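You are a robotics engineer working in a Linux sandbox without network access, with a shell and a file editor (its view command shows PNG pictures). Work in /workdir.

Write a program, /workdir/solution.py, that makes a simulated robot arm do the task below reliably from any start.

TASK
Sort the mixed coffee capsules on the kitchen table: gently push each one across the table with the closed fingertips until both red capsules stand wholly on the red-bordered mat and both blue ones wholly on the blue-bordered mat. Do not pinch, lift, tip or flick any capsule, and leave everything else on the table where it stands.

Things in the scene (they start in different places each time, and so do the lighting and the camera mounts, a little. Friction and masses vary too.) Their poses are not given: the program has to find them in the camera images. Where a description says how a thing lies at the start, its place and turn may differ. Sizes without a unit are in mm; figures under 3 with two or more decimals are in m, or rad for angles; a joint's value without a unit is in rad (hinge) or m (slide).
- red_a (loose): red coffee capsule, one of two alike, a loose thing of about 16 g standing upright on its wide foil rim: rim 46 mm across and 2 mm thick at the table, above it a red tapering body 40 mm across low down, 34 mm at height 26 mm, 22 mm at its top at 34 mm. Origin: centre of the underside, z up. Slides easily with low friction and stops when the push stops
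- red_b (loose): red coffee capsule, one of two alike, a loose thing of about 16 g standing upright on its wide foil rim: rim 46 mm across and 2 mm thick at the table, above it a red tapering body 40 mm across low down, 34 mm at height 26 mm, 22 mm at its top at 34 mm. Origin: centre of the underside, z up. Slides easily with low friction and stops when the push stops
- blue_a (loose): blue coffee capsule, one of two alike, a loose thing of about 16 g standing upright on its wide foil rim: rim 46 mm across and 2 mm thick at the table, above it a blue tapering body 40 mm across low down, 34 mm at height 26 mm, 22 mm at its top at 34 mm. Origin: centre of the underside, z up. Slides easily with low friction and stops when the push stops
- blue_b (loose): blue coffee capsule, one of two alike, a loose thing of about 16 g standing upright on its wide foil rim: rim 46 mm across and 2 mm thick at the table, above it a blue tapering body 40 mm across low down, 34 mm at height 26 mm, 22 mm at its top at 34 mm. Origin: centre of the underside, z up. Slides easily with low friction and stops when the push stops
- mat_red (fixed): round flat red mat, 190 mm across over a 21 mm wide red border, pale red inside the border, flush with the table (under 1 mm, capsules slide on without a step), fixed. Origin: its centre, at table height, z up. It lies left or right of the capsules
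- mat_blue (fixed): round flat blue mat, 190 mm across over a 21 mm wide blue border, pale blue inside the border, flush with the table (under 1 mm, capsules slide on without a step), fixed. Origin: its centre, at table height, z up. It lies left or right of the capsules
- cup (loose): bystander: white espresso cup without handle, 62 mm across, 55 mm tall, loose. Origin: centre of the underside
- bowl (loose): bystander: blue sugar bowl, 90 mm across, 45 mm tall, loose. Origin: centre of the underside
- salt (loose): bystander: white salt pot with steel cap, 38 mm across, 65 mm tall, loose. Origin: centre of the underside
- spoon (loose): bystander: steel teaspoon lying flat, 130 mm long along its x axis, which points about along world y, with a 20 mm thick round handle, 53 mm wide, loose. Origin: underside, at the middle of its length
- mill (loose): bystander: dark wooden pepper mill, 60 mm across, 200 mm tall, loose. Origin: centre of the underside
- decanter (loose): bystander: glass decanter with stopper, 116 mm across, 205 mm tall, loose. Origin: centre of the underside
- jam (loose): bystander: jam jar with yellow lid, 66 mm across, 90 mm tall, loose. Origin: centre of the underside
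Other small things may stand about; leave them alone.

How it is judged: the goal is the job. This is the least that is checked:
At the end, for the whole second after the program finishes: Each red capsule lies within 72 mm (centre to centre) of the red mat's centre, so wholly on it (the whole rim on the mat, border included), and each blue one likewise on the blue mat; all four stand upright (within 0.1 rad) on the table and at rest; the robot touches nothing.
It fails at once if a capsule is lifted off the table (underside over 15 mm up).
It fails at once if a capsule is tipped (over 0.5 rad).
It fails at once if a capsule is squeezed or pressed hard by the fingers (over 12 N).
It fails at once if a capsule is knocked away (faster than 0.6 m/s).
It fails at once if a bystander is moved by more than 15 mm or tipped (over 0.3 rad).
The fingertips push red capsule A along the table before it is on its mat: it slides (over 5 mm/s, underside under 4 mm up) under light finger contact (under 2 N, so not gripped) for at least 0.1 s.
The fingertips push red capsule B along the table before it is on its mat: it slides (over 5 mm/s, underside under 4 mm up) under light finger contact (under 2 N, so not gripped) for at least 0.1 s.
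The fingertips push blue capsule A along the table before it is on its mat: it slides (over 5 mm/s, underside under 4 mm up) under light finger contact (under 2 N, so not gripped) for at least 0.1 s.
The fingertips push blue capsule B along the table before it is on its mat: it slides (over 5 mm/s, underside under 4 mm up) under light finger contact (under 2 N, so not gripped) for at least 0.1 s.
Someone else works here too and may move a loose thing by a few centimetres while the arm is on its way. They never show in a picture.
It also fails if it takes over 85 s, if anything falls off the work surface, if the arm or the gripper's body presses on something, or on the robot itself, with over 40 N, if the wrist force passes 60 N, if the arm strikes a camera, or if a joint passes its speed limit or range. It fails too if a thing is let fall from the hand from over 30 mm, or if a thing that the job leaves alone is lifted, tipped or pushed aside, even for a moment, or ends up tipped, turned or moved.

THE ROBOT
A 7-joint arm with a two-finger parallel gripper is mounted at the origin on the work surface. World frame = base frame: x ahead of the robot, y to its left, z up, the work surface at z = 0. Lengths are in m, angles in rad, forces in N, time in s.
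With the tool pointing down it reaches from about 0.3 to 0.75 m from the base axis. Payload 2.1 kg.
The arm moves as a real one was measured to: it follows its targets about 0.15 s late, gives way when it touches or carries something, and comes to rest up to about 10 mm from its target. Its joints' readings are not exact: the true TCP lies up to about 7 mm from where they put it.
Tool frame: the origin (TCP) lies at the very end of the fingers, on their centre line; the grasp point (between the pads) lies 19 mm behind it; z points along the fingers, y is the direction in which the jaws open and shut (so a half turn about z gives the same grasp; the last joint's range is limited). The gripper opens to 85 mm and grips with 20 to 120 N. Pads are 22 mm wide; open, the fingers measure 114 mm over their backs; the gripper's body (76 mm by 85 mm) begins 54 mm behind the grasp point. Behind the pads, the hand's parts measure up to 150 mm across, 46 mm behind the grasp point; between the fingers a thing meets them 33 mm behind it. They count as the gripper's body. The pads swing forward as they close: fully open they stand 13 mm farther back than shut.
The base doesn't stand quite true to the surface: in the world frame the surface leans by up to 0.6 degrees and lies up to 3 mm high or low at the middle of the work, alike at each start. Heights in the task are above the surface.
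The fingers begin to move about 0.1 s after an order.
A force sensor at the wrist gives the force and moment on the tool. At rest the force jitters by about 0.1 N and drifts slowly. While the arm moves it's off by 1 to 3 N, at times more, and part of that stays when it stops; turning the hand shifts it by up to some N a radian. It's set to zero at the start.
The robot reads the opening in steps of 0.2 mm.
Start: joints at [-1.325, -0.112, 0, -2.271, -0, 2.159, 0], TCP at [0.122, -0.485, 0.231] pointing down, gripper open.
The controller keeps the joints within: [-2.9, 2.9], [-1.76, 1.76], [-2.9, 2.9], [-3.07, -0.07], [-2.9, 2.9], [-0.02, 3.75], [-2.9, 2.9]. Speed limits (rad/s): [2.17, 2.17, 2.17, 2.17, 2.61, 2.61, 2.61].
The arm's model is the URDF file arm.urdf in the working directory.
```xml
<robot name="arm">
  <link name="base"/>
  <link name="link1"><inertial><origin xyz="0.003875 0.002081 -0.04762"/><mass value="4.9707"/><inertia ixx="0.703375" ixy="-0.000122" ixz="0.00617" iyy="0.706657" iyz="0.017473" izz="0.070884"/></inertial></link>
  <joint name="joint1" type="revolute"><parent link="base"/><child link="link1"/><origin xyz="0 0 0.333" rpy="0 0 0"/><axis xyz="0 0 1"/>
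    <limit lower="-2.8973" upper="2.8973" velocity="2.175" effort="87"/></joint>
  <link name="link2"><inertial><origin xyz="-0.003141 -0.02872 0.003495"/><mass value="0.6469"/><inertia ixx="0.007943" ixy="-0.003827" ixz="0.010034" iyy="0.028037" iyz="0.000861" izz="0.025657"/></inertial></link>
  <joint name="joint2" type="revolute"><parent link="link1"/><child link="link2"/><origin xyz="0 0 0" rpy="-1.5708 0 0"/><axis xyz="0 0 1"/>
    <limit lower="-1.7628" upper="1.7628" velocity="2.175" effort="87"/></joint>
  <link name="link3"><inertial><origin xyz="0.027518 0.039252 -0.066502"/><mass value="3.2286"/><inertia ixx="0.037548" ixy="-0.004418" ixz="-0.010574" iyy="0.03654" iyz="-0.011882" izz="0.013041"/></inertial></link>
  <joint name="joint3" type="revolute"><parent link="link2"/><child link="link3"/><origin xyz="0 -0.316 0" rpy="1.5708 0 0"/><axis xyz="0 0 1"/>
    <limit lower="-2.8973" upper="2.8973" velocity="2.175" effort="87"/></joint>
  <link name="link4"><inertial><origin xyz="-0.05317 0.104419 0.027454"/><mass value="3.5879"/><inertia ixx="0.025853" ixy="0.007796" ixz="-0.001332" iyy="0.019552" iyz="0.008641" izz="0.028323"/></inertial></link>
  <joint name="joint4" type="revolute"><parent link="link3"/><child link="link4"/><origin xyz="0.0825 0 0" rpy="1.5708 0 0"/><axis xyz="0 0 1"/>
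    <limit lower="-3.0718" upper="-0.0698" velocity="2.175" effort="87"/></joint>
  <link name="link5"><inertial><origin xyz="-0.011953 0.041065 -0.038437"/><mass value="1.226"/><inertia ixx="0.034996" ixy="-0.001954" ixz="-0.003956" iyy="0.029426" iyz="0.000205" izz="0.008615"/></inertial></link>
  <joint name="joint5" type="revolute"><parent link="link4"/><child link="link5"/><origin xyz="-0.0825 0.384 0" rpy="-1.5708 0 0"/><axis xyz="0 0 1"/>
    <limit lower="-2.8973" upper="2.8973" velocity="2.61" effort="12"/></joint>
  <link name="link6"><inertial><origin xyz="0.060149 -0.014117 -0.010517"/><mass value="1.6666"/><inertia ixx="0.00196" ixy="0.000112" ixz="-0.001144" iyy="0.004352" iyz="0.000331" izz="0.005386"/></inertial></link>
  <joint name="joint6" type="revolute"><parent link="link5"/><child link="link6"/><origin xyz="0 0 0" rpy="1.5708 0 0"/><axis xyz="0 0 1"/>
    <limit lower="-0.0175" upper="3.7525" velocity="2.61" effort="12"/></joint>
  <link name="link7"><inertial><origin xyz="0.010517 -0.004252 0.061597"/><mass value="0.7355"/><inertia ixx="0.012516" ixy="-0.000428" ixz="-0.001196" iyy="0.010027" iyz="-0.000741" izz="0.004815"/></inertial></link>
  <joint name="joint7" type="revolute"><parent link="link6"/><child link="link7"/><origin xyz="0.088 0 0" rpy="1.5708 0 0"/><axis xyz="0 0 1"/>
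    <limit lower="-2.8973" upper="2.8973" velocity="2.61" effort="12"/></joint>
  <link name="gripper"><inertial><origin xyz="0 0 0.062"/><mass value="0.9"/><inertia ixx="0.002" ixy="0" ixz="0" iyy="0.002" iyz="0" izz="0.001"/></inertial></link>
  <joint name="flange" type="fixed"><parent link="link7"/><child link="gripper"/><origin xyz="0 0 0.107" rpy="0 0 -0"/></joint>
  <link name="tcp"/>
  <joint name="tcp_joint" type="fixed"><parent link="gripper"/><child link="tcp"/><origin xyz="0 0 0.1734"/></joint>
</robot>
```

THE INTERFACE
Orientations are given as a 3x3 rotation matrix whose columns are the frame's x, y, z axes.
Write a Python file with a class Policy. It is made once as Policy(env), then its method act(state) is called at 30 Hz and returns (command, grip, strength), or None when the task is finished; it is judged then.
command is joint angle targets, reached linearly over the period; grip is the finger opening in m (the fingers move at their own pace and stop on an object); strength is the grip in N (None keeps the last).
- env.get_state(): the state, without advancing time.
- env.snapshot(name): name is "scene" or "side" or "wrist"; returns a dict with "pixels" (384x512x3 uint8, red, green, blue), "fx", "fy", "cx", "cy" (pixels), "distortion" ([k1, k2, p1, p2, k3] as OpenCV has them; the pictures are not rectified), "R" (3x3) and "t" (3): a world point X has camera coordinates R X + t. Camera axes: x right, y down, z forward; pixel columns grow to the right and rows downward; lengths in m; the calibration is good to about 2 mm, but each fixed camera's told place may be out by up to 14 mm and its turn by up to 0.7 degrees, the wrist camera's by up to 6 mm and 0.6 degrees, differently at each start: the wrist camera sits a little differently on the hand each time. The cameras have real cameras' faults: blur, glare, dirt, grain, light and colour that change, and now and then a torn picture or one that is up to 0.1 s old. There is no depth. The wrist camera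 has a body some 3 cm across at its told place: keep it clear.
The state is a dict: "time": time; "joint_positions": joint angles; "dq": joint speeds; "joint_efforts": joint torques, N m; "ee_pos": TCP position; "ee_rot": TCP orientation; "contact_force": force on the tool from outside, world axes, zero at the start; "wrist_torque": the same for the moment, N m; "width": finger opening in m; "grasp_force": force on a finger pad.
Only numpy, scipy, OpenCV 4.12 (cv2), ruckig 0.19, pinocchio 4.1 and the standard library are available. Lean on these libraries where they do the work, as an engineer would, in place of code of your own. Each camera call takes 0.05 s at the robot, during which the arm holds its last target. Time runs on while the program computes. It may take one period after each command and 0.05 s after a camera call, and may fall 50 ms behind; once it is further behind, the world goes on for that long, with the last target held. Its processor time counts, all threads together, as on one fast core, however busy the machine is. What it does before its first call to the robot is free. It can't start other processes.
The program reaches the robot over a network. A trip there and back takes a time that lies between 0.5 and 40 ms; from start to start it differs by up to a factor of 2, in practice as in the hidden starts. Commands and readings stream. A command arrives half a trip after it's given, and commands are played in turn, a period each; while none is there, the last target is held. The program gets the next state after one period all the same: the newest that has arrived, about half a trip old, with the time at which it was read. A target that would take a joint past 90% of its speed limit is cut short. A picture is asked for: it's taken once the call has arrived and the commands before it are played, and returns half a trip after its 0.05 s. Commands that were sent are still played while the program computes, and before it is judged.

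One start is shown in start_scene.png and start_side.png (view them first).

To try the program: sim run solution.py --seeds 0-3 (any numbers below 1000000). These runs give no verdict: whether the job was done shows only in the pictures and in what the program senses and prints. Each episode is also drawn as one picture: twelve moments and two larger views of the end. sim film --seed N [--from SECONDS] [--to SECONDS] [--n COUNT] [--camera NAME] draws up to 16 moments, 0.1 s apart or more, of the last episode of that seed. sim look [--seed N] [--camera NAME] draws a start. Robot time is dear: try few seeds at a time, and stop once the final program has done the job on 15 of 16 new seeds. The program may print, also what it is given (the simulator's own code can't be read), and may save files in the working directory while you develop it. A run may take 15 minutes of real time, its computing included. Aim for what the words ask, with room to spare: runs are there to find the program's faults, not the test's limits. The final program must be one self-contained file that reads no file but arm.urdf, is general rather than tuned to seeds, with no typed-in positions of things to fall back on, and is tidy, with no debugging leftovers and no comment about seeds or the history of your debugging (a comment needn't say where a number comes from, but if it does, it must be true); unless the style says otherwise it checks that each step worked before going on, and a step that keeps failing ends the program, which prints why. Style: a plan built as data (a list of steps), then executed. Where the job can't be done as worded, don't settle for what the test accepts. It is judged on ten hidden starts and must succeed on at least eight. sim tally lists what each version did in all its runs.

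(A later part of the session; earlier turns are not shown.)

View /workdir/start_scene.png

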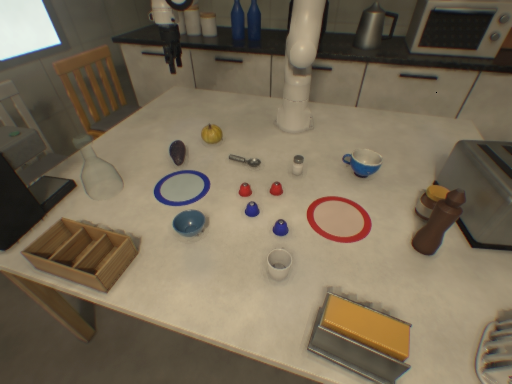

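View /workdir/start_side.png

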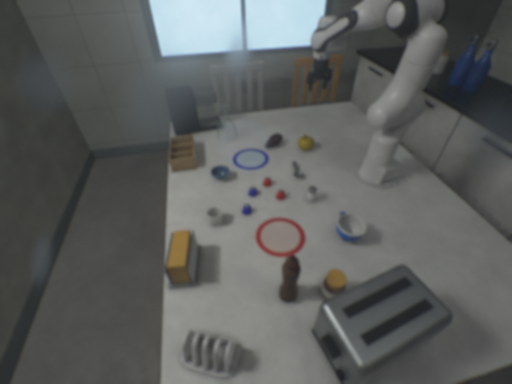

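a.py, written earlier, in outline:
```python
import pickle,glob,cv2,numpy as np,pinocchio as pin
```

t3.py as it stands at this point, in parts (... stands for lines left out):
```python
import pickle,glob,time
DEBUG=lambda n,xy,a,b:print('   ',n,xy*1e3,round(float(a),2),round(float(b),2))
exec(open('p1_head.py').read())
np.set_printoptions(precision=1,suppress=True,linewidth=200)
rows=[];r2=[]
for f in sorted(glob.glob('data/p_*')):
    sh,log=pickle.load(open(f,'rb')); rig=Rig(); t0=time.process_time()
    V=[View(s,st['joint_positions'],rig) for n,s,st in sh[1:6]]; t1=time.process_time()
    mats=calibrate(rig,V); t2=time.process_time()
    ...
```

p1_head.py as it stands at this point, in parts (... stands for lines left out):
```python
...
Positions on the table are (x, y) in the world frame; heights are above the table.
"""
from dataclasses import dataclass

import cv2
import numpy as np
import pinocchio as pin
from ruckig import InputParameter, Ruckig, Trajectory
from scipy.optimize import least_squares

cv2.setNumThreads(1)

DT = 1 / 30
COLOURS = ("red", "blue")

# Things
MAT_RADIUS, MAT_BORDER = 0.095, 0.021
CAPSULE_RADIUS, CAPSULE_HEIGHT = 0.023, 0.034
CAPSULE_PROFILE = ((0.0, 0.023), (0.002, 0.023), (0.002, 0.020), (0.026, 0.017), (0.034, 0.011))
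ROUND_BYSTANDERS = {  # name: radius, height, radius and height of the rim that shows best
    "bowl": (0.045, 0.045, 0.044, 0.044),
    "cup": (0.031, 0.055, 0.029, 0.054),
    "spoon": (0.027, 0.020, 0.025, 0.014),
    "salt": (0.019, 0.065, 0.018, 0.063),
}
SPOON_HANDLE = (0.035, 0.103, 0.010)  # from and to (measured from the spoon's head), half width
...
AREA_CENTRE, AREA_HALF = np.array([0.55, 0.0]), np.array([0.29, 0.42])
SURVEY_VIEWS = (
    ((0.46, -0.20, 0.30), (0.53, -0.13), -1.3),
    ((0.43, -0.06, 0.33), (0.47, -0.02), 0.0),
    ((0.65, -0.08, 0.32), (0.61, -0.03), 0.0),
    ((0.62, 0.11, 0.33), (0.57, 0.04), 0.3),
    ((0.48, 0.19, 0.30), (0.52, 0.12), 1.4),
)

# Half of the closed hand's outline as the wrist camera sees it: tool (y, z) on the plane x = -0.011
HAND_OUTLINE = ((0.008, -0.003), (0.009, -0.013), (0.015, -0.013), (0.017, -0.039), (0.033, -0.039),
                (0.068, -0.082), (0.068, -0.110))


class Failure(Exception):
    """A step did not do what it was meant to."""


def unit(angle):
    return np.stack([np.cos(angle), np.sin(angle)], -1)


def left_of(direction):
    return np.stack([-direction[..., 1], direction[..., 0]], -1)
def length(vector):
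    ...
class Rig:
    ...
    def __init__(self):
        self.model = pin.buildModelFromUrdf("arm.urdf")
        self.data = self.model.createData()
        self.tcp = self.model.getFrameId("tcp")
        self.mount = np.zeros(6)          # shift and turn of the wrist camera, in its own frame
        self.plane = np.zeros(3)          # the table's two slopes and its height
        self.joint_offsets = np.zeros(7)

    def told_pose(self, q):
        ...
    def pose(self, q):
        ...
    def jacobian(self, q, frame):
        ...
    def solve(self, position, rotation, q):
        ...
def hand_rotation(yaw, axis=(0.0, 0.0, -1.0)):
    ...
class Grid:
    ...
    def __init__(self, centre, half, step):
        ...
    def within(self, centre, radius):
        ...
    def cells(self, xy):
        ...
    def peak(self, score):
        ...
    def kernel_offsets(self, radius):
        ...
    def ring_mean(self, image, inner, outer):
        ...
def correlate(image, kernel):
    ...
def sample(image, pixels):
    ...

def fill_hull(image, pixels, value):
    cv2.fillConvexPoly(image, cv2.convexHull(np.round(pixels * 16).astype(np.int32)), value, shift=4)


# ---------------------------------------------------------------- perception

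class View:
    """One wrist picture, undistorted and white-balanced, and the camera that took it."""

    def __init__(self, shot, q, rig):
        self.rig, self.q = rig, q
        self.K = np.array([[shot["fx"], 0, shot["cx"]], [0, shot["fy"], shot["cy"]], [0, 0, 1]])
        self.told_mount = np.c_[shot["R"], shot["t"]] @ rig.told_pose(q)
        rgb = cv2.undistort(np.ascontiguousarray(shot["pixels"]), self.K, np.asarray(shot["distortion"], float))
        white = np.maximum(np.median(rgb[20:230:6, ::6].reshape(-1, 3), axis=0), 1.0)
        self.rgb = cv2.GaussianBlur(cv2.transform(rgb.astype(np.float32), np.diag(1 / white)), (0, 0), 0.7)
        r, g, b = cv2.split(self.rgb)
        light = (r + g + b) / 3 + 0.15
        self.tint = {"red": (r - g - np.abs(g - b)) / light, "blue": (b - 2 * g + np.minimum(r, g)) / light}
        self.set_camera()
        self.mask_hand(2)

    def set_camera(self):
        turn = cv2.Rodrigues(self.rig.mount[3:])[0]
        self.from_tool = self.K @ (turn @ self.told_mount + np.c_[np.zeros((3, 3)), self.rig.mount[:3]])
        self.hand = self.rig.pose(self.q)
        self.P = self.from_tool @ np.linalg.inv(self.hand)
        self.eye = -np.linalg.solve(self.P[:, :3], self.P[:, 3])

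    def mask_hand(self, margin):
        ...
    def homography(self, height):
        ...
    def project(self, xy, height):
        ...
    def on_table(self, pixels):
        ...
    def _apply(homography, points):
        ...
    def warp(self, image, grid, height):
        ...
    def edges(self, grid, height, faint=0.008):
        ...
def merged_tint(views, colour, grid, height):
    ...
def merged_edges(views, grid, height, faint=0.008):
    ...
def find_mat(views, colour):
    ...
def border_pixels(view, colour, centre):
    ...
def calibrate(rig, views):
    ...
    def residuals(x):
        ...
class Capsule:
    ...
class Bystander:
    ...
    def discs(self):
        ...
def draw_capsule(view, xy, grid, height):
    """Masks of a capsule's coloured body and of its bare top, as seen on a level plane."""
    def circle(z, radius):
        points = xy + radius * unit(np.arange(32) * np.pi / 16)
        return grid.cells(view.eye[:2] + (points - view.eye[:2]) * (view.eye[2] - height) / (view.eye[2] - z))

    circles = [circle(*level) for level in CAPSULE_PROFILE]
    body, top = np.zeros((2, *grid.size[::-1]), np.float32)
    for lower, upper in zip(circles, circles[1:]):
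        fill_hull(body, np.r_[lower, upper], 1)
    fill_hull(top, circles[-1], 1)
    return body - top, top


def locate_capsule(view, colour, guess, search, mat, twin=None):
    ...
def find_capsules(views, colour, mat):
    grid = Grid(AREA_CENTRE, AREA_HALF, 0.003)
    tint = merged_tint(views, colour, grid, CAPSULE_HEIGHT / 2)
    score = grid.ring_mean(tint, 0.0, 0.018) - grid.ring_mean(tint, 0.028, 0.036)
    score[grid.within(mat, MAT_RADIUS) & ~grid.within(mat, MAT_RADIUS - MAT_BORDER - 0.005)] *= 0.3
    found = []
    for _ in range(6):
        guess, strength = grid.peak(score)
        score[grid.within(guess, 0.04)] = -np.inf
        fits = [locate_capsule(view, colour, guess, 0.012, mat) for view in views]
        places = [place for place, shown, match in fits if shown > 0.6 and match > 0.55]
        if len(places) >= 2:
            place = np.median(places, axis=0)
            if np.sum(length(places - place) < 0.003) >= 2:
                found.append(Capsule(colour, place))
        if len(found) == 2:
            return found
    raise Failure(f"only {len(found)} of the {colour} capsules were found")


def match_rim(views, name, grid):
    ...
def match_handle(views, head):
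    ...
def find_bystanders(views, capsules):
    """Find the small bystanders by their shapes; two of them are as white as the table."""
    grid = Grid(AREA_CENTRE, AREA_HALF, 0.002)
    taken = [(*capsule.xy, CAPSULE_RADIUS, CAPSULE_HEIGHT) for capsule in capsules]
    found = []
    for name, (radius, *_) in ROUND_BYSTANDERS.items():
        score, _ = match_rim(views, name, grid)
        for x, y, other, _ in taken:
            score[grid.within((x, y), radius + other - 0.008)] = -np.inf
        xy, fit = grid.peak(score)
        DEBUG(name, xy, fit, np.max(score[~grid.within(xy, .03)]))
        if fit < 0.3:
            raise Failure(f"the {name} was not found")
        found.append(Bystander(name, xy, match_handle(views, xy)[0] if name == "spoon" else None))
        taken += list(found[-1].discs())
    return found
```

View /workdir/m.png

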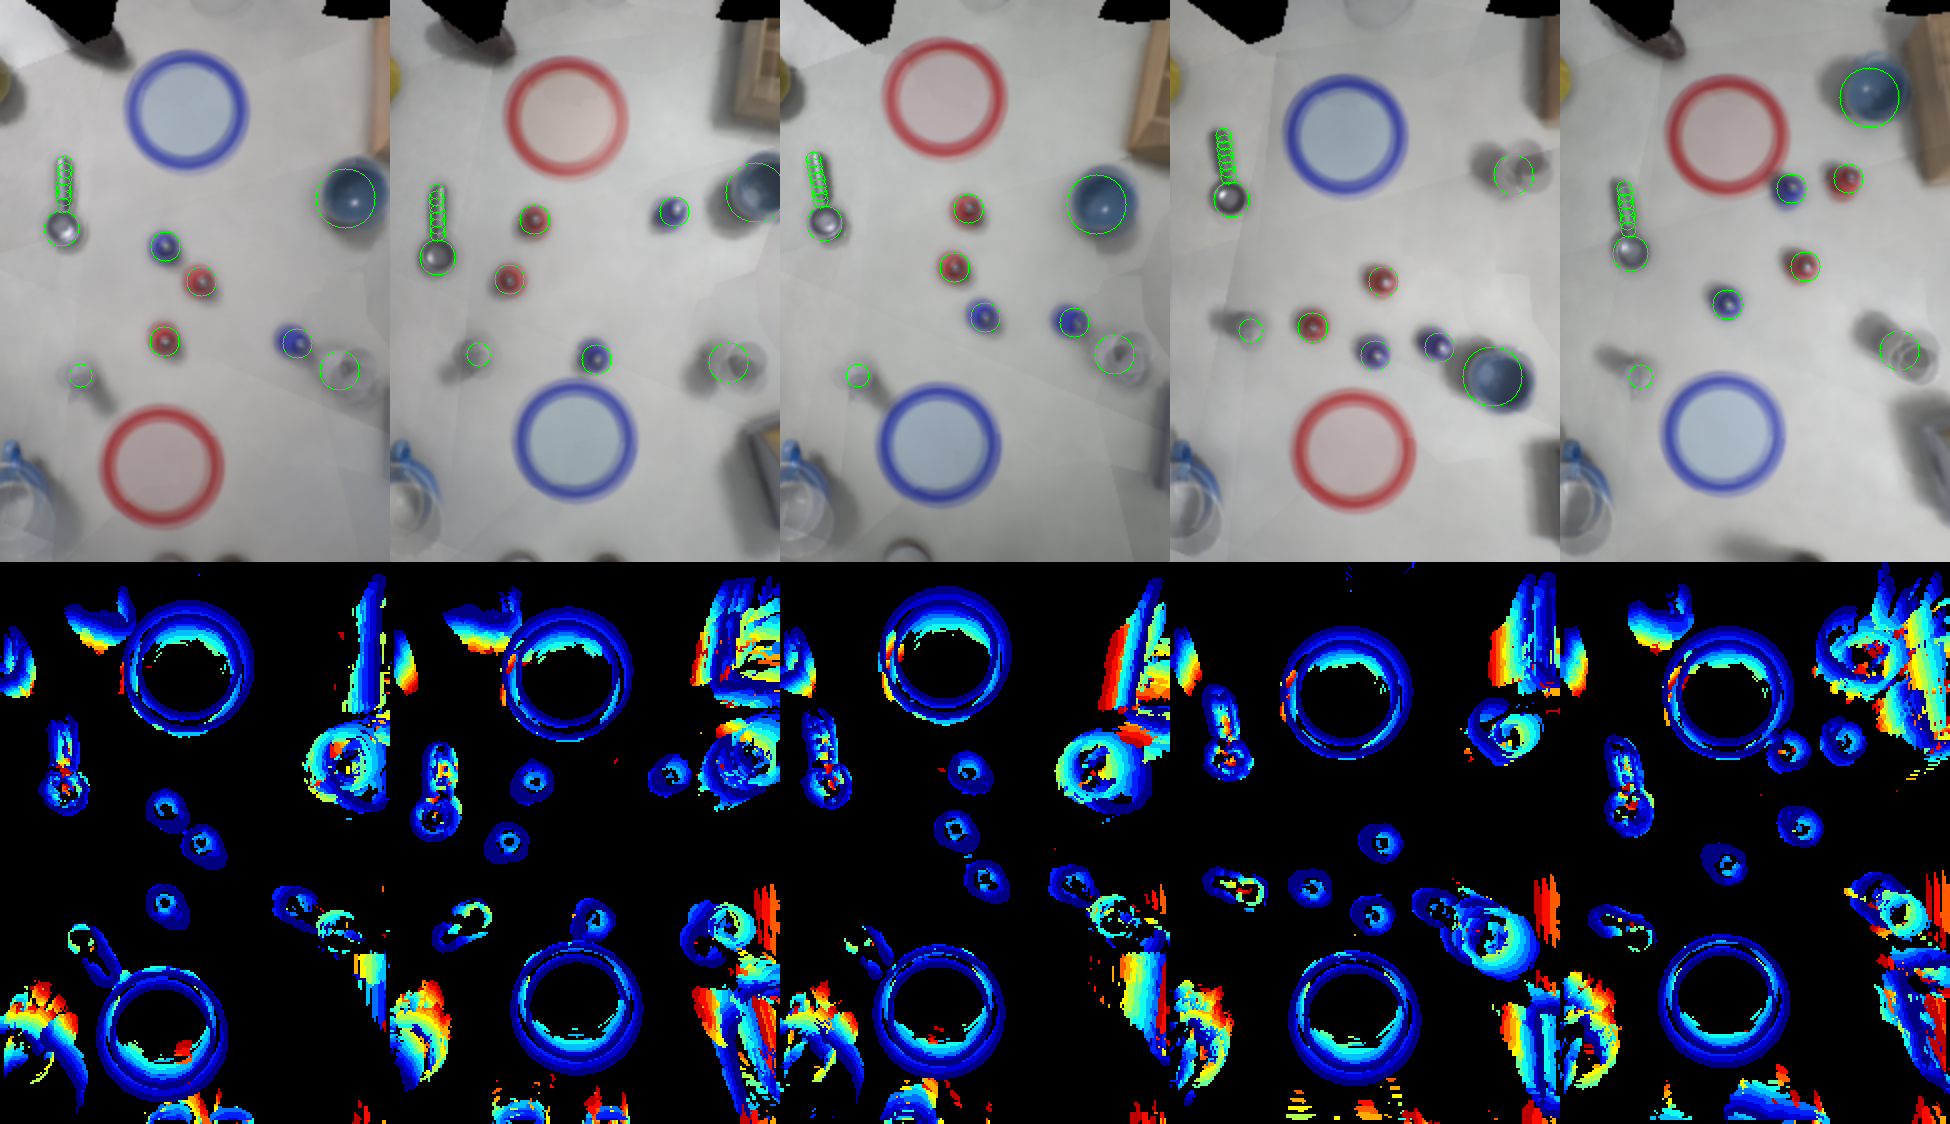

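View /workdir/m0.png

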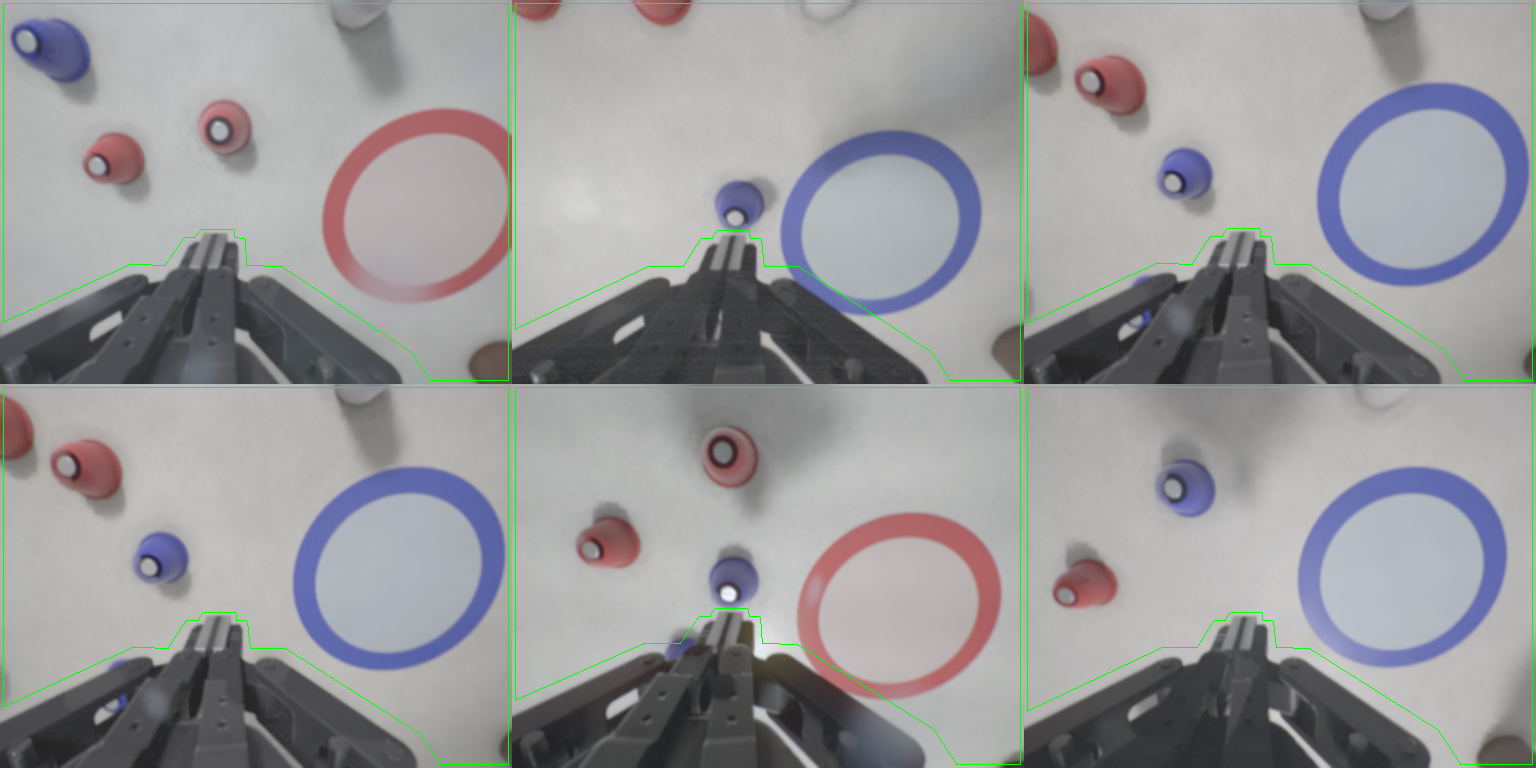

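```bash
cd /workdir; cat > t4.py <<'E'
import pickle,glob,time
DEBUG=lambda *a:None
exec(open('p1_head.py').read())
np.set_printoptions(precision=1,suppress=True,linewidth=200)
D=[]
for f in sorted(glob.glob('data/p_*')):
    sh,log=pickle.load(open(f,'rb')); rig=Rig()
    V=[View(s,st['joint_positions'],rig) for n,s,st in sh[1:6]]
    mats=calibrate(rig,V); caps=sum((find_capsules(V,c,mats[c]) for c in COLOURS),[])
    L=[View(s,st['joint_positions'],rig) for n,s,st in sh[6:]]
    for c in caps:
        vs=[v for v in V+L if (lambda p,s,m:s>.9 and m>.3 and length(p-c.xy)<.004)(*locate_capsule(v,c.colour,c.xy,.012,mats[c.colour]))]
        D.append((c,vs,mats[c.colour]))
def ev(x):
    global CAPSULE_PROFILE
    CAPSULE_PROFILE=((0,x[0]),(.002,x[0]),(.002,x[1]),(x[2],x[3]),(x[4],x[5])); e=[];ms=[]
    for c,vs,m in D[::2]:
        o=[locate_capsule(v,c.colour,c.xy,.006,m) for v in vs]; p=np.array([a[0] for a in o]); e+=list(length(p-p.mean(0))); ms+=[a[2] for a in o]
    return np.sqrt(np.mean(np.square(e)))*1e3,np.mean(ms),np.min(ms)
x=np.array([23,20,26,17,34,11.])/1e3; best=ev(x); print(best); J=lambda b:b[0]*.3-b[1]
for it in range(4):
    for i in (0,2,3,4,5):
        for d in (.001,-.001):
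            y=x.copy(); y[i]+=d; b=ev(y)
            if J(b)<J(best): x,best=y,b; break
    print(x*1e3,best)
ev(x); T=[]
for c,vs,m in D[:16]:
    v=vs[-1]; p=locate_capsule(v,c.colour,c.xy,.006,m)[0]; g=Grid(p,.04,.0004); im=(v.warp(v.rgb,g,.017)[...,::-1]*200).clip(0,255).astype(np.uint8).copy()
    b,t=draw_capsule(v,p,g,.017); cv2.drawContours(im,cv2.findContours(b.astype(np.uint8),1,2)[0],-1,(0,255,0)); T.append(im)
cv2.imwrite('m.png',np.vstack([np.hstack(T[:8]),np.hstack(T[8:])]))
E
OMP_NUM_THREADS=1 python t4.py
```

View /workdir/m.png

```text
(np.float64(1.1068834488680757), np.float32(0.6217134), np.float32(0.47649708))
[22. 20. 25. 17. 35. 10.] (np.float64(0.5572161780339332), np.float32(0.69177526), np.float32(0.5322985))
[22. 20. 24. 16. 36.  9.] (np.float64(0.4902150377332407), np.float32(0.7503655), np.float32(0.5733228))
[22. 20. 23. 15. 37.  9.] (np.float64(0.4609565639946691), np.float32(0.7543779), np.float32(0.6039797))
[22. 20. 23. 15. 37.  9.] (np.float64(0.4609565639946691), np.float32(0.7543779), np.float32(0.6039797))
```

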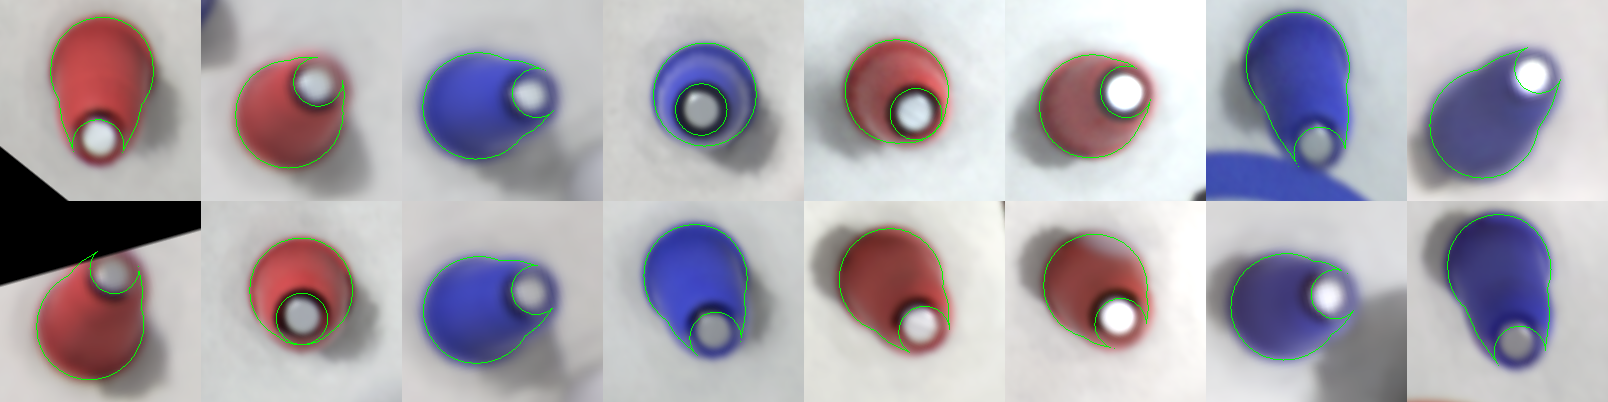

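```bash
cd /workdir; python - <<'E'
s=open('p1_head.py').read()
def rep(a,b):
    global s
    assert s.count(a)==1,a
    s=s.replace(a,b)
rep("CAPSULE_PROFILE = ((0.0, 0.023), (0.002, 0.023), (0.002, 0.020), (0.026, 0.017), (0.034, 0.011))",
"""# How a capsule looks in the pictures: (height, radius) of its coloured body and of the bare spot on its top
CAPSULE_PROFILE = ((0.0, 0.022), (0.002, 0.022), (0.002, 0.020), (0.026, 0.0155), (0.036, 0.011))
CAPSULE_SPOT = (0.036, 0.008)""")
rep("fill_hull(top, circles[-1], 1)","fill_hull(top, circle(*CAPSULE_SPOT), 1)")
rep("import InputParameter, Ruckig, Trajectory","import InputParameter, Ruckig, Synchronization, Trajectory")
rep("""        self.mount = np.zeros(6) ""","""        self.told_mount = None            # from the tool's frame to the wrist camera's, as told
        self.mount = np.zeros(6) """)
rep("""        self.told_mount = np.c_[shot["R"], shot["t"]] @ rig.told_pose(q)
""","""        self.since_reading = np.linalg.inv(camera_from_tool(shot, rig.told_pose(q))) @ rig.told_mount
""")
rep("(turn @ self.told_mount +","(turn @ self.rig.told_mount[:3] +")
rep("self.hand = self.rig.pose(self.q)","self.hand = self.rig.pose(self.q) @ self.since_reading")
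rep("class View:",'''def camera_from_tool(shot, tool_pose):
    return np.r_[np.c_[shot["R"], shot["t"]], [[0, 0, 0, 1]]] @ tool_pose


class View:''')
rep("""        DEBUG(name, xy, fit, np.max(score[~grid.within(xy, .03)]))
""","")
rep("match > 0.55]","match > GOOD_MATCH]")
rep('''

class Failure(''','''
GOOD_MATCH = 0.4

# Pushing
TIP_HEIGHT = 0.014          # of the fingertips while they push
TRAVEL_HEIGHT = 0.09
CONTACT = 0.030             # from the TCP to the centre of a capsule that touches the finger's back
STANDOFF = 0.041            # the same as the hand goes down
PUSH_SPEED, CAREFUL_SPEED, PUSH_ACCELERATION = 0.09, 0.05, 0.15
LOOK_EVERY = 10             # control periods between pictures during a push
FORCE_LIMIT = 7.0           # change of the wrist force that means the hand has met something

# Planning
REACH = (0.32, 0.775)
GOAL_RADIUS = 0.042         # pushes end this near the mat's centre
HOME_RADIUS = 0.058         # a capsule this near is left alone; up to 0.072 it is wholly on the mat
MIN_CLEARANCE = 0.005
PUSH_OVERHEAD = 4.0         # seconds to move to a push and away from it
MAX_PUSHES = 4              # for one capsule

MAX_SETBACKS = 6
DEADLINE = 81.0


class Failure(''')
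s+='''

def capsule_discs(places):
    return np.reshape([(*xy, CAPSULE_RADIUS, CAPSULE_HEIGHT) for xy in places], (-1, 4))


def find_clutter(views, mats, known):
    """Discs along the outline of whatever else stands about, and of the unseen table.

    A place is taken up to the height where most views see something coloured or dark in it."""
    circle = unit(np.arange(16) * np.pi / 8)
    masks = []
    for view in views:
        light = view.rgb.mean(axis=2)
        odd = (np.ptp(view.rgb, axis=2) > 0.3 * (light + 0.15)) | (light < 0.4)
        odd = cv2.morphologyEx(odd.astype(np.float32), cv2.MORPH_CLOSE, np.ones((7, 7)))
        for x, y, radius, height in [(*centre, MAT_RADIUS, 0.0) for centre in mats.values()] + list(known):
            rim = (x, y) + (radius + 0.008) * circle
            fill_hull(odd, np.r_[view.project(rim, 0.0), view.project(rim, height)], 0)
        masks.append(cv2.dilate(cv2.erode(odd * view.valid, None), np.ones((7, 7))) * view.valid)
    grid = Grid(AREA_CENTRE, AREA_HALF, 0.01)
    heights, taken = np.zeros(grid.size[::-1], np.float32), True
    for level, top in ((0.015, 0.05), (0.05, 0.09), (0.09, 0.13), (0.13, 0.21)):
        seen = sum(view.warp(view.valid, grid, level) for view in views)
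        taken = taken & (sum(view.warp(mask, grid, level) for view, mask in zip(views, masks)) >= 0.6 * seen)
        heights[taken] = top
    heights = cv2.dilate(heights, None)
    edge = heights > cv2.erode(heights, cv2.getStructuringElement(cv2.MORPH_CROSS, (3, 3)))
    edge &= np.indices(edge.shape).sum(axis=0) % 2 == 0
    return np.c_[grid.points[edge], np.full(edge.sum(), grid.step), heights[edge]]


class Table:
    """What is known of the things on the table."""

    def __init__(self, views, mats):
        self.mats = mats
        self.capsules = [capsule for colour in COLOURS for capsule in find_capsules(views, colour, mats[colour])]
        self.bystanders = find_bystanders(views, self.capsules)
        known = np.vstack([capsule_discs(c.xy for c in self.capsules)] + [b.discs() for b in self.bystanders])
        self.clutter = find_clutter(views, mats, known)

    def obstacles(self, capsule_places):
        return np.vstack([self.clutter, capsule_discs(capsule_places)] + [b.discs() for b in self.bystanders])

    def obstacles_for(self, capsule):
        return self.obstacles(other.xy for other in self.capsules if other is not capsule)

    def twin(self, capsule):
        return next(c for c in self.capsules if c.colour == capsule.colour and c is not capsule)

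    def off_centre(self, capsule):
        return length(capsule.xy - self.mats[capsule.colour])

    def locate(self, view, capsule, guess, search):
        return locate_capsule(view, capsule.colour, guess, search, self.mats[capsule.colour], self.twin(capsule).xy)

    def update_capsules(self, view):
        """Bring the capsules up to date from a still picture; returns those that it shows."""
        seen, missing = [], []
        for capsule in self.capsules:
            place, shown, match = self.locate(view, capsule, capsule.xy, 0.012)
            if shown > 0.5 and match > GOOD_MATCH and length(place - capsule.xy) < 0.009:
                capsule.xy = place
                seen.append(capsule)
            elif shown > 0.5:
                missing.append((capsule, shown > 0.9))
        for capsule, in_full_view in missing:
            place = self.locate(view, capsule, capsule.xy, 0.07)[0]
            place, shown, match = self.locate(view, capsule, place, 0.008)
            if shown > 0.5 and match > GOOD_MATCH:
                capsule.xy = place
                seen.append(capsule)
            elif in_full_view and length(capsule.xy - view.eye[:2]) < 0.8 * view.eye[2]:
                raise Lost(f"a {capsule.colour} capsule is no longer where it was")
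        return seen

    def update_bystanders(self, view):
        """Add a bystander's new place if it seems moved; one picture is too little to free the old one."""
        for thing in {b.name: b for b in self.bystanders}.values():
            if length(thing.xy - view.hand[:2, 3]) > 0.25:
                continue
            grid = Grid(thing.xy, 0.11, 0.002)
            score, shown = match_rim([view], thing.name, grid)
            here = grid.within(thing.xy, 0.004)
            xy, fit = grid.peak(np.where(grid.within(thing.xy, 0.06), score, -np.inf))
            if shown[here].min() > 0.7 and fit > max(0.55, score[here].max() + 0.25):
                print(f"The {thing.name} seems to have been moved.")
                handle = None if thing.handle is None else match_handle([view], xy)[0]
                self.bystanders.append(Bystander(thing.name, xy, handle))


# ---------------------------------------------------------------- planning

def hand_size(height):
    """The pushing hand's half sizes, across the push and along it, up to a height over the table."""
    over_tip = height - TIP_HEIGHT + 0.004
    across = np.select([over_tip < 0.038, over_tip < 0.065, over_tip < 0.11], [0.012, 0.020, 0.043], 0.10)
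    along = np.where(over_tip < 0.038, 0.014, np.clip(0.033 + 0.75 * (over_tip - 0.042), 0.033, 0.068))
    return across, along


def clearance(starts, ends, discs):
    """For each straight push, the least gap that the capsule or the hand leaves to any disc."""
    starts, ends = np.atleast_2d(starts), np.atleast_2d(ends)
    travel = length(ends - starts)[:, None]
    direction = (ends - starts) / np.maximum(travel, 1e-9)
    along, across = (axis @ discs[:, :2].T - (axis * starts).sum(axis=1, keepdims=True)
                     for axis in (direction, left_of(direction)))
    capsule = np.sqrt(np.maximum(along - travel, 0) ** 2 + across ** 2) - CAPSULE_RADIUS
    capsule[along < 0] = np.inf
    half_across, half_along = hand_size(discs[:, 3])
    beyond = np.maximum(np.maximum(-STANDOFF - along, along - travel + CONTACT) - half_along, 0)
    hand = np.sqrt(beyond ** 2 + np.maximum(np.abs(across) - half_across, 0) ** 2)
    return (np.minimum(capsule, hand) - discs[:, 2]).min(axis=1)


def push_cost(starts, ends, discs):
    """Seconds that each push takes, plus a charge for narrow gaps; infinite if it can't be made."""
    travel = length(ends - starts)
    direction = (ends - starts) / np.maximum(travel, 1e-9)[:, None]
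    gap = clearance(starts, ends, discs)
    possible = (gap > MIN_CLEARANCE) & (travel > 0.012)
    for hand in (starts - STANDOFF * direction, ends - CONTACT * direction):
        possible &= (length(hand) > REACH[0]) & (length(hand) < REACH[1])
    risk = 14 * np.exp((MIN_CLEARANCE - np.maximum(gap, 0)) / 0.006)
    return np.where(possible, PUSH_OVERHEAD + travel / PUSH_SPEED + risk, np.inf)


def plan_route(start, mat, wish, discs):
    """The cheapest chain of straight pushes onto the mat, ending near `wish`: its cost and its points."""
    spots = Grid(mat, GOAL_RADIUS, GOAL_RADIUS / 3)
    goals = spots.points[spots.within(mat, GOAL_RADIUS + 1e-6)]
    goal_cost = 30 * length(goals - wish)
    routes, costs = start[None, None], np.zeros(1)
    best_cost, best = np.inf, None

    def extend(ends):
        """Every route continued to each of its ends."""
        longer = np.concatenate([np.repeat(routes, ends.shape[1], axis=0), ends.reshape(-1, 1, 2)], axis=1)
        return longer, np.repeat(costs, ends.shape[1]) + push_cost(longer[:, -2], longer[:, -1], discs)

    for pushes in range(1, MAX_PUSHES + 1):
        finished, total = extend(np.tile(goals, (len(routes), 1, 1)))
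        total += np.tile(goal_cost, len(routes))
        if total.min() < best_cost:
            best_cost, best = total.min(), finished[total.argmin()]
        directions = unit(np.linspace(0, 2 * np.pi, 90 if pushes == 1 else 18, endpoint=False))
        strides = (0.02, 0.04, 0.065, 0.10, 0.15, 0.21, 0.28) if pushes == 1 else (0.04, 0.10, 0.2)
        routes, costs = extend(routes[:, -1:] + np.concatenate([stride * directions for stride in strides]))
        bound = costs + PUSH_OVERHEAD + np.maximum(length(routes[:, -1] - mat) - GOAL_RADIUS, 0) / PUSH_SPEED
        keep = np.argsort(bound)
        inside = np.all(np.abs(routes[keep, -1] - AREA_CENTRE) < AREA_HALF - 0.07, axis=1)
        keep = keep[(bound[keep] < best_cost) & inside]
        first_in_cell = np.unique(np.round(routes[keep, -1] / 0.015), axis=0, return_index=True)[1]
        keep = keep[np.sort(first_in_cell)[:150]]
        if len(keep) == 0:
            break
        routes, costs = routes[keep], costs[keep]
    return best_cost, best


def plan_job(table):
    """The steps that finish the job. The capsule with the easiest way goes first, making room for the rest."""
    places = {capsule: capsule.xy for capsule in table.capsules}
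    waiting = [capsule for capsule in table.capsules if table.off_centre(capsule) > HOME_RADIUS]
    steps = []
    while waiting:
        options = []
        for capsule in waiting:
            mat = table.mats[capsule.colour]
            away_from_twin = mat - places[table.twin(capsule)]
            wish = mat + 0.035 * away_from_twin / max(length(away_from_twin), 1e-9)
            discs = table.obstacles(xy for other, xy in places.items() if other is not capsule)
            cost, route = plan_route(places[capsule], mat, wish, discs)
            options.append((cost - length(wish - places[capsule]) / PUSH_SPEED, capsule, route))
        _, capsule, route = min(options, key=lambda option: option[0])
        if route is None:
            if steps:
                return steps + [Survey()]
            raise Lost("no capsule has a free way to its mat")
        steps += [Push(capsule, start, end) for start, end in zip(route, route[1:])]
        places[capsule] = route[-1]
        waiting.remove(capsule)
    return steps + [Inspect()]


# ---------------------------------------------------------------- motion

class Arm:
    """Moves the arm. The moves are generators that yield one joint command each period."""

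    # The arm acts like springs and dampers on the flange and on each joint, with dry friction.
    # These values, fitted to a recorded motion, are used to cancel its lag and its dead band.
    FLANGE_STIFFNESS = np.repeat([650.0, 13.0], 3)
    FLANGE_DAMPING = np.repeat([37.0, 2.0], 3)
    JOINT_STIFFNESS = np.array([24.0, 26.0, 50.0, 12.0, 38.0, 27.0, 11.0])
    JOINT_DAMPING = np.array([4.5, 5.3, 5.6, 4.6, 4.1, 2.8, 1.3])
    FRICTION = 0.8 * np.array([0.8, 1.4, 0.75, 0.5, 0.9, 0.85, 0.37])
    DELAY = 0.11

    def __init__(self, env, rig):
        self.env, self.rig = env, rig
        self.state = env.get_state()
        self.q = np.array(self.state["joint_positions"], float)
        self.flange = rig.model.getFrameId("gripper")
        self.speed, self.integral = np.zeros(7), np.zeros(7)
        self.history = [(self.state["time"], self.q)]
        self.position = self.yaw = None     # where the hand is sent while it points straight down
        self.resting_force = None           # set while any contact is to stop the move

    def command(self, q):
        now = self.state["time"]
        if self.resting_force is not None:
            change = self.state["contact_force"] - self.resting_force
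            if length(change) > FORCE_LIMIT:
                raise Lost("the hand met something")
            self.resting_force = self.resting_force + 0.01 * change
        self.history = self.history[-10:] + [(now, q)]
        times, targets = zip(*self.history)
        due = np.array([np.interp(now - self.DELAY, times, joint) for joint in np.transpose(targets)])
        error = np.clip(due - self.state["joint_positions"], -0.02, 0.02)
        self.integral = np.clip(self.integral + 1.5 * error * DT, -0.04, 0.04)
        speed = (q - self.q) / DT
        acceleration = np.clip((speed - self.speed) / DT, -5, 5)
        self.q, self.speed = q, speed

        J = self.rig.jacobian(q, self.flange)
        stiffness = J.T @ (self.FLANGE_STIFFNESS[:, None] * J) + np.diag(self.JOINT_STIFFNESS)
        torque = (J.T @ (self.FLANGE_DAMPING * (J @ speed)) + self.JOINT_DAMPING * speed
                  + pin.crba(self.rig.model, self.rig.data, q) @ acceleration
                  + self.FRICTION * np.tanh((speed + 4 * error) / 0.02))
        return q + np.linalg.solve(stiffness, torque) + 0.4 * error + self.integral

    def command_hand(self, position, yaw):
        command = self.command(self.rig.solve(position, hand_rotation(yaw), self.q))
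        self.position, self.yaw = position, yaw
        return command

    @staticmethod
    def path(start, end, speeds, accelerations):
        """Points a period apart on a smooth straight line from rest to rest."""
        n = len(start)
        request, trajectory = InputParameter(n), Trajectory(n)
        request.current_position, request.target_position = list(start), list(end)
        request.max_velocity, request.max_acceleration = list(speeds), list(accelerations)
        request.max_jerk = [8 * a for a in accelerations]
        request.synchronization = Synchronization.Phase
        Ruckig(n).calculate(request, trajectory)
        for t in np.arange(DT, trajectory.duration + DT, DT):
            yield np.array(trajectory.at_time(min(t, trajectory.duration))[0])

    def move_joints(self, position, rotation):
        goal = self.rig.solve(position, rotation, self.q)
        self.position = self.yaw = None
        for q in self.path(self.q, goal, [1.1] * 4 + [1.4] * 3, [3.0] * 4 + [4.0] * 3):
            yield self.command(q)

    def move_hand(self, position, yaw=None, speed=0.35, acceleration=1.0):
        goal = np.r_[position, self.yaw if yaw is None else yaw]
        for point in self.path(np.r_[self.position, self.yaw], goal, [speed] * 3 + [1.3], [acceleration] * 3 + [3.5]):
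            yield self.command_hand(point[:3], point[3])

    def point_down(self):
        """After a view from on high: take up control of the hand where it is, pointing straight down."""
        pose = self.rig.pose(self.q)
        yaw = np.arctan2(pose[1, 0], pose[0, 0])
        yield from self.move_joints(pose[:3, 3], hand_rotation(yaw))
        self.position, self.yaw = pose[:3, 3], yaw

    def rise(self, height=TRAVEL_HEIGHT):
        self.resting_force = None
        if self.position is not None and self.position[2] < height:
            yield from self.move_hand(np.r_[self.position[:2], height])

    def hold(self, seconds):
        for _ in range(round(seconds / DT)):
            yield self.command(self.q)

    def look(self):
        shot = self.env.snapshot("wrist")
        return View(shot, np.array(self.env.get_state()["joint_positions"]), self.rig)

    def still_look(self):
        """Wait long enough for even a late picture to show the hand at rest."""
        yield from self.hold(0.23)
        return self.look()


# ---------------------------------------------------------------- steps

@dataclass
class Survey:
    """Look at the table from all sides and find everything on it."""

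    def run(self, job):
        arm, rig = job.arm, job.rig
        yield from arm.rise(0.25)
        views = []
        for position, aim, yaw in SURVEY_VIEWS:
            yield from arm.move_joints(np.array(position), hand_rotation(yaw, np.r_[aim, 0.0] - position))
            views.append((yield from arm.still_look()))
        if arm.state["width"] > 0.003:
            raise Failure("the fingers did not close")
        job.table = Table(views, calibrate(rig, views))


@dataclass
class Push:
    """Push a capsule along a straight line with the back of one finger."""
    capsule: Capsule
    start: np.ndarray
    end: np.ndarray

    def run(self, job):
        arm, table = job.arm, job.table
        yield from self.go_above(arm, table)
        gap = self.check(table, (yield from arm.still_look()))
        yield from self.go_down(arm)
        self.check(table, (yield from arm.still_look()))
        yield from self.slide(arm, table, PUSH_SPEED if gap > 0.010 else CAREFUL_SPEED)
        yield from arm.move_hand(arm.position - np.r_[0.007 * self.direction, 0.0])
        if self.capsule not in table.update_capsules((yield from arm.still_look())):
            raise Lost(f"the {self.capsule.colour} capsule is not at the fingertips after its push")
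        if length(self.capsule.xy - self.end) > 0.012:
            raise Failure(f"the push of a {self.capsule.colour} capsule ended early or astray")
        yield from arm.rise()

    @property
    def direction(self):
        return (self.end - self.start) / length(self.end - self.start)

    @property
    def behind(self):
        return self.start - STANDOFF * self.direction

    def yaw_near(self, yaw):
        """The yaw nearest the given one that turns the back of a finger along the push."""
        across = np.arctan2(self.direction[1], self.direction[0]) + np.pi / 2
        return yaw + (across - yaw + np.pi / 2) % np.pi - np.pi / 2

    def go_above(self, arm, table):
        if arm.position is None:
            yield from arm.point_down()
        self.start = self.capsule.xy
        yaw = self.yaw_near(np.clip(arm.yaw, -0.3, 0.3))
        discs = table.obstacles_for(self.capsule)
        way = np.linspace(arm.position[:2], self.behind, 20)
        near = length(way[:, None] - discs[:, :2]).min(axis=0) < discs[:, 2] + 0.07
        height = max(TRAVEL_HEIGHT, discs[near, 3].max(initial=0.0) + 0.025)
        yield from arm.rise(height)
        yield from arm.move_hand(np.r_[self.behind, height], yaw)
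        if height > TRAVEL_HEIGHT + 0.005:
            yield from arm.move_hand(np.r_[self.behind, TRAVEL_HEIGHT])

    def check(self, table, view):
        """Make sure from a still picture that the push can be made as planned; returns its clearance."""
        table.update_bystanders(view)
        if self.capsule not in table.update_capsules(view):
            raise Lost(f"the {self.capsule.colour} capsule to be pushed is not in view")
        if length(self.capsule.xy - self.start) > 0.005:
            raise Failure(f"the {self.capsule.colour} capsule to be pushed has been moved")
        self.start = self.capsule.xy
        gap = clearance(self.start, self.end, table.obstacles_for(self.capsule))[0]
        if gap < MIN_CLEARANCE - 0.002:
            raise Failure(f"the way of the {self.capsule.colour} capsule is no longer free")
        return gap

    def go_down(self, arm):
        arm.resting_force = np.array(arm.state["contact_force"])
        yield from arm.move_hand(np.r_[self.behind, TIP_HEIGHT], self.yaw_near(arm.yaw), speed=0.13, acceleration=0.5)

    def slide(self, arm, table, top_speed):
        """Keep the finger centred on the capsule, and turn it so as to hold the capsule on its line."""
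        line, yaw = self.direction, arm.yaw
        heading = np.arctan2(line[1], line[0])
        seat = arm.position[:2] + CONTACT * line    # where a capsule centred on the finger stands
        speed = turn = wanted_turn = sidestep = 0.0
        periods = misses = 0
        while (to_go := (self.end - seat) @ line) > 0.0005:
            periods += 1
            if periods % LOOK_EVERY == 0:
                view = arm.look()
                face = unit(heading + turn)
                expected = view.hand[:2, 3] + CONTACT * face
                place, shown, match = table.locate(view, self.capsule, expected, 0.016)
                if shown > 0.3 and match > GOOD_MATCH:
                    misses, self.capsule.xy = 0, place
                    sidestep = 0.7 * (place - expected) @ left_of(face)
                    wanted_turn = np.clip(-(place - self.start) @ left_of(line) / 0.07, -0.15, 0.15)
                else:
                    misses, self.capsule.xy = misses + 1, expected
                if misses > 2 or abs(sidestep) > 0.008 or self.disturbed(table, view):
                    return
            speed = min(speed + PUSH_ACCELERATION * DT, top_speed, np.sqrt(2 * PUSH_ACCELERATION * to_go))
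            turn += np.clip(wanted_turn - turn, -0.25 * DT, 0.25 * DT)
            shift = np.clip(sidestep, -0.012 * DT, 0.012 * DT)
            sidestep -= shift
            face = unit(heading + turn)
            seat = seat + face * speed * DT + left_of(face) * shift
            yield arm.command_hand(np.r_[seat - CONTACT * face, TIP_HEIGHT], yaw + turn)
        self.capsule.xy = seat

    def disturbed(self, table, view):
        """Whether a capsule near the way ahead has left its place. A late picture shifts it a little."""
        for other in table.capsules:
            offset = other.xy - self.capsule.xy
            if other is not self.capsule and length(offset) < 0.13 and offset @ self.direction > 0:
                _, shown, match = table.locate(view, other, other.xy, 0.011)
                if shown > 0.9 and match < 0.15:
                    return True
        return False


@dataclass
class Inspect:
    """Look at both mats from above, with the hand clear of everything, and check the result."""

    def run(self, job):
        arm, table = job.arm, job.table
        if arm.position is None:
            yield from arm.point_down()
        between = sum(table.mats.values()) / 2
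        yield from arm.rise()
        yield from arm.move_hand(np.r_[between + (0.04, 0.0), 0.30], 0.0)
        if len(table.update_capsules((yield from arm.still_look()))) < len(table.capsules):
            raise Lost("not all capsules show in the last picture")
        if any(table.off_centre(capsule) > HOME_RADIUS for capsule in table.capsules):
            raise Failure("a capsule is not well on its mat")


class Policy:
    def __init__(self, env):
        self.rig = Rig()
        self.arm = Arm(env, self.rig)
        self.rig.told_mount = camera_from_tool(env.snapshot("wrist"), self.rig.told_pose(self.arm.q))
        self.table = None
        self.commands = self.execute()

    def act(self, state):
        self.arm.state = state
        command = next(self.commands, None)
        return None if command is None else (command, 0.0, 20.0)

    def execute(self):
        """Carry out the plan step by step, and plan anew after a survey or a setback."""
        plan, setbacks = [Survey()], 0
        while True:
            try:
                plan = plan or plan_job(self.table)
                step = plan.pop(0)
                yield from step.run(self)
            except Failure as failure:
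                setbacks += 1
                print(f"Setback at {self.arm.state['time']:.1f} s: {failure}.")
                yield from self.arm.rise()
                if setbacks > MAX_SETBACKS:
                    print("Stopped: too many setbacks.")
                    break
                plan = [Survey()] if isinstance(failure, Lost) or self.table is None else []
            else:
                if isinstance(step, Inspect):
                    offsets = ", ".join(f"{c.colour} {1000 * self.table.off_centre(c):.0f}" for c in self.table.capsules)
                    print(f"Done. Distances from the mats' centres in mm: {offsets}.")
                    break
            if self.arm.state["time"] > DEADLINE:
                print("Stopped: out of time.")
                break
        yield from self.arm.hold(0.2)
'''
rep('''def unit(angle)''','''class Lost(Failure):
    """A failure after which the table has to be surveyed again."""


def unit(angle)''')
open('solution.py','w').write(s)
E
cat > t5.py <<'E'
import pickle,glob,time,sys
from solution import *
np.set_printoptions(precision=1,suppress=True,linewidth=200)
def draw(T,plan,bg=None):
    g=Grid(AREA_CENTRE,AREA_HALF,.0015); im=np.full((*g.size[::-1],3),200,np.uint8) if bg is None else bg(g)
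    px=lambda p:tuple(int(a) for a in g.cells(np.array(p)))
    for c in COLOURS: cv2.circle(im,px(T.mats[c]),63,(0,0,255) if c=='red' else (255,0,0))
    for x,y,r,h in T.obstacles([]): cv2.circle(im,px((x,y)),int(r/.0015),(0,int(255-h*1100),0))
    for c in T.capsules: cv2.circle(im,px(c.xy),15,(0,0,255) if c.colour=='red' else (255,0,0),2)
    for i,s in enumerate(plan):
        if isinstance(s,Push):
            cv2.arrowedLine(im,px(s.start),px(s.end),(0,0,0),1,tipLength=.05); cv2.circle(im,px(s.end),15,(90,90,90)); cv2.circle(im,px(s.behind),8,(0,150,255),-1); cv2.putText(im,str(i),px(s.end),0,.5,(0,0,0))
    return im
def bgf(V): return lambda g:(sum(v.warp(v.rgb*v.valid[...,None],g,.02) for v in V)/(sum(v.warp(v.valid,g,.02) for v in V)+1e-3)[...,None]*170).clip(0,255).astype(np.uint8)[...,::-1].copy()
if __name__=='__main__':
  rows=[]
  for f in sorted(glob.glob('data/p_*')):
    sh,log=pickle.load(open(f,'rb')); rig=Rig(); rig.told_mount=camera_from_tool(sh[-1][1],rig.told_pose(sh[-1][2]['joint_positions'])); t0=time.process_time()
    V=[View(s,st['joint_positions'],rig) for n,s,st in sh[1:6]]
    T=Table(V,calibrate(rig,V)); t1=time.process_time(); plan=plan_job(T); print(len(T.clutter),t1-t0,time.process_time()-t1)
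    rows.append(draw(T,plan,bgf(V))); pickle.dump(T,open(f.replace('p_','T_'),'wb'))
    for n,s,st in sh[6:]:
        v=View(s,st['joint_positions'],rig); old=[c.xy for c in T.capsules]; t0=time.process_time(); seen=T.update_capsules(v); T.update_bystanders(v); print('  ',len(seen),[round(float(length(c.xy-o))*1e3,1) for c,o in zip(T.capsules,old)],round(time.process_time()-t0,3))
  cv2.imwrite('m.png',np.hstack(rows))
E
OMP_NUM_THREADS=1 python t5.py
```

View /workdir/m.png

```text
56 0.494068518 0.09779629999999995
   3 [0.9, 15.9, 0.0, 0.8] 0.031
   3 [1.1, 2.0, 0.0, 2.0] 0.027
   2 [2.4, 0.0, 0.0, 1.0] 0.018
74 0.4779757149999999 0.10621148400000013
   1 [0.0, 0.0, 0.6, 0.0] 0.023
   3 [1.6, 0.8, 0.7, 0.0] 0.025
   2 [1.7, 1.8, 0.0, 0.0] 0.018
49 0.476777743 0.07089296899999997
   2 [0.0, 1.6, 0.0, 0.8] 0.027
   3 [26.2, 2.1, 0.0, 1.3] 0.032
   1 [1.0, 0.0, 0.0, 0.0] 0.017
46 0.45676616300000017 0.134984808
   3 [0.5, 1.4, 0.0, 1.2] 0.027
   4 [2.2, 1.9, 1.0, 1.4] 0.024
   1 [1.1, 0.0, 0.0, 0.0] 0.012
56 0.465524206 0.08275706700000018
   2 [0.0, 0.3, 0.0, 0.5] 0.018
   4 [0.9, 1.1, 0.5, 1.6] 0.027
   1 [0.0, 0.0, 0.0, 0.8] 0.017
```

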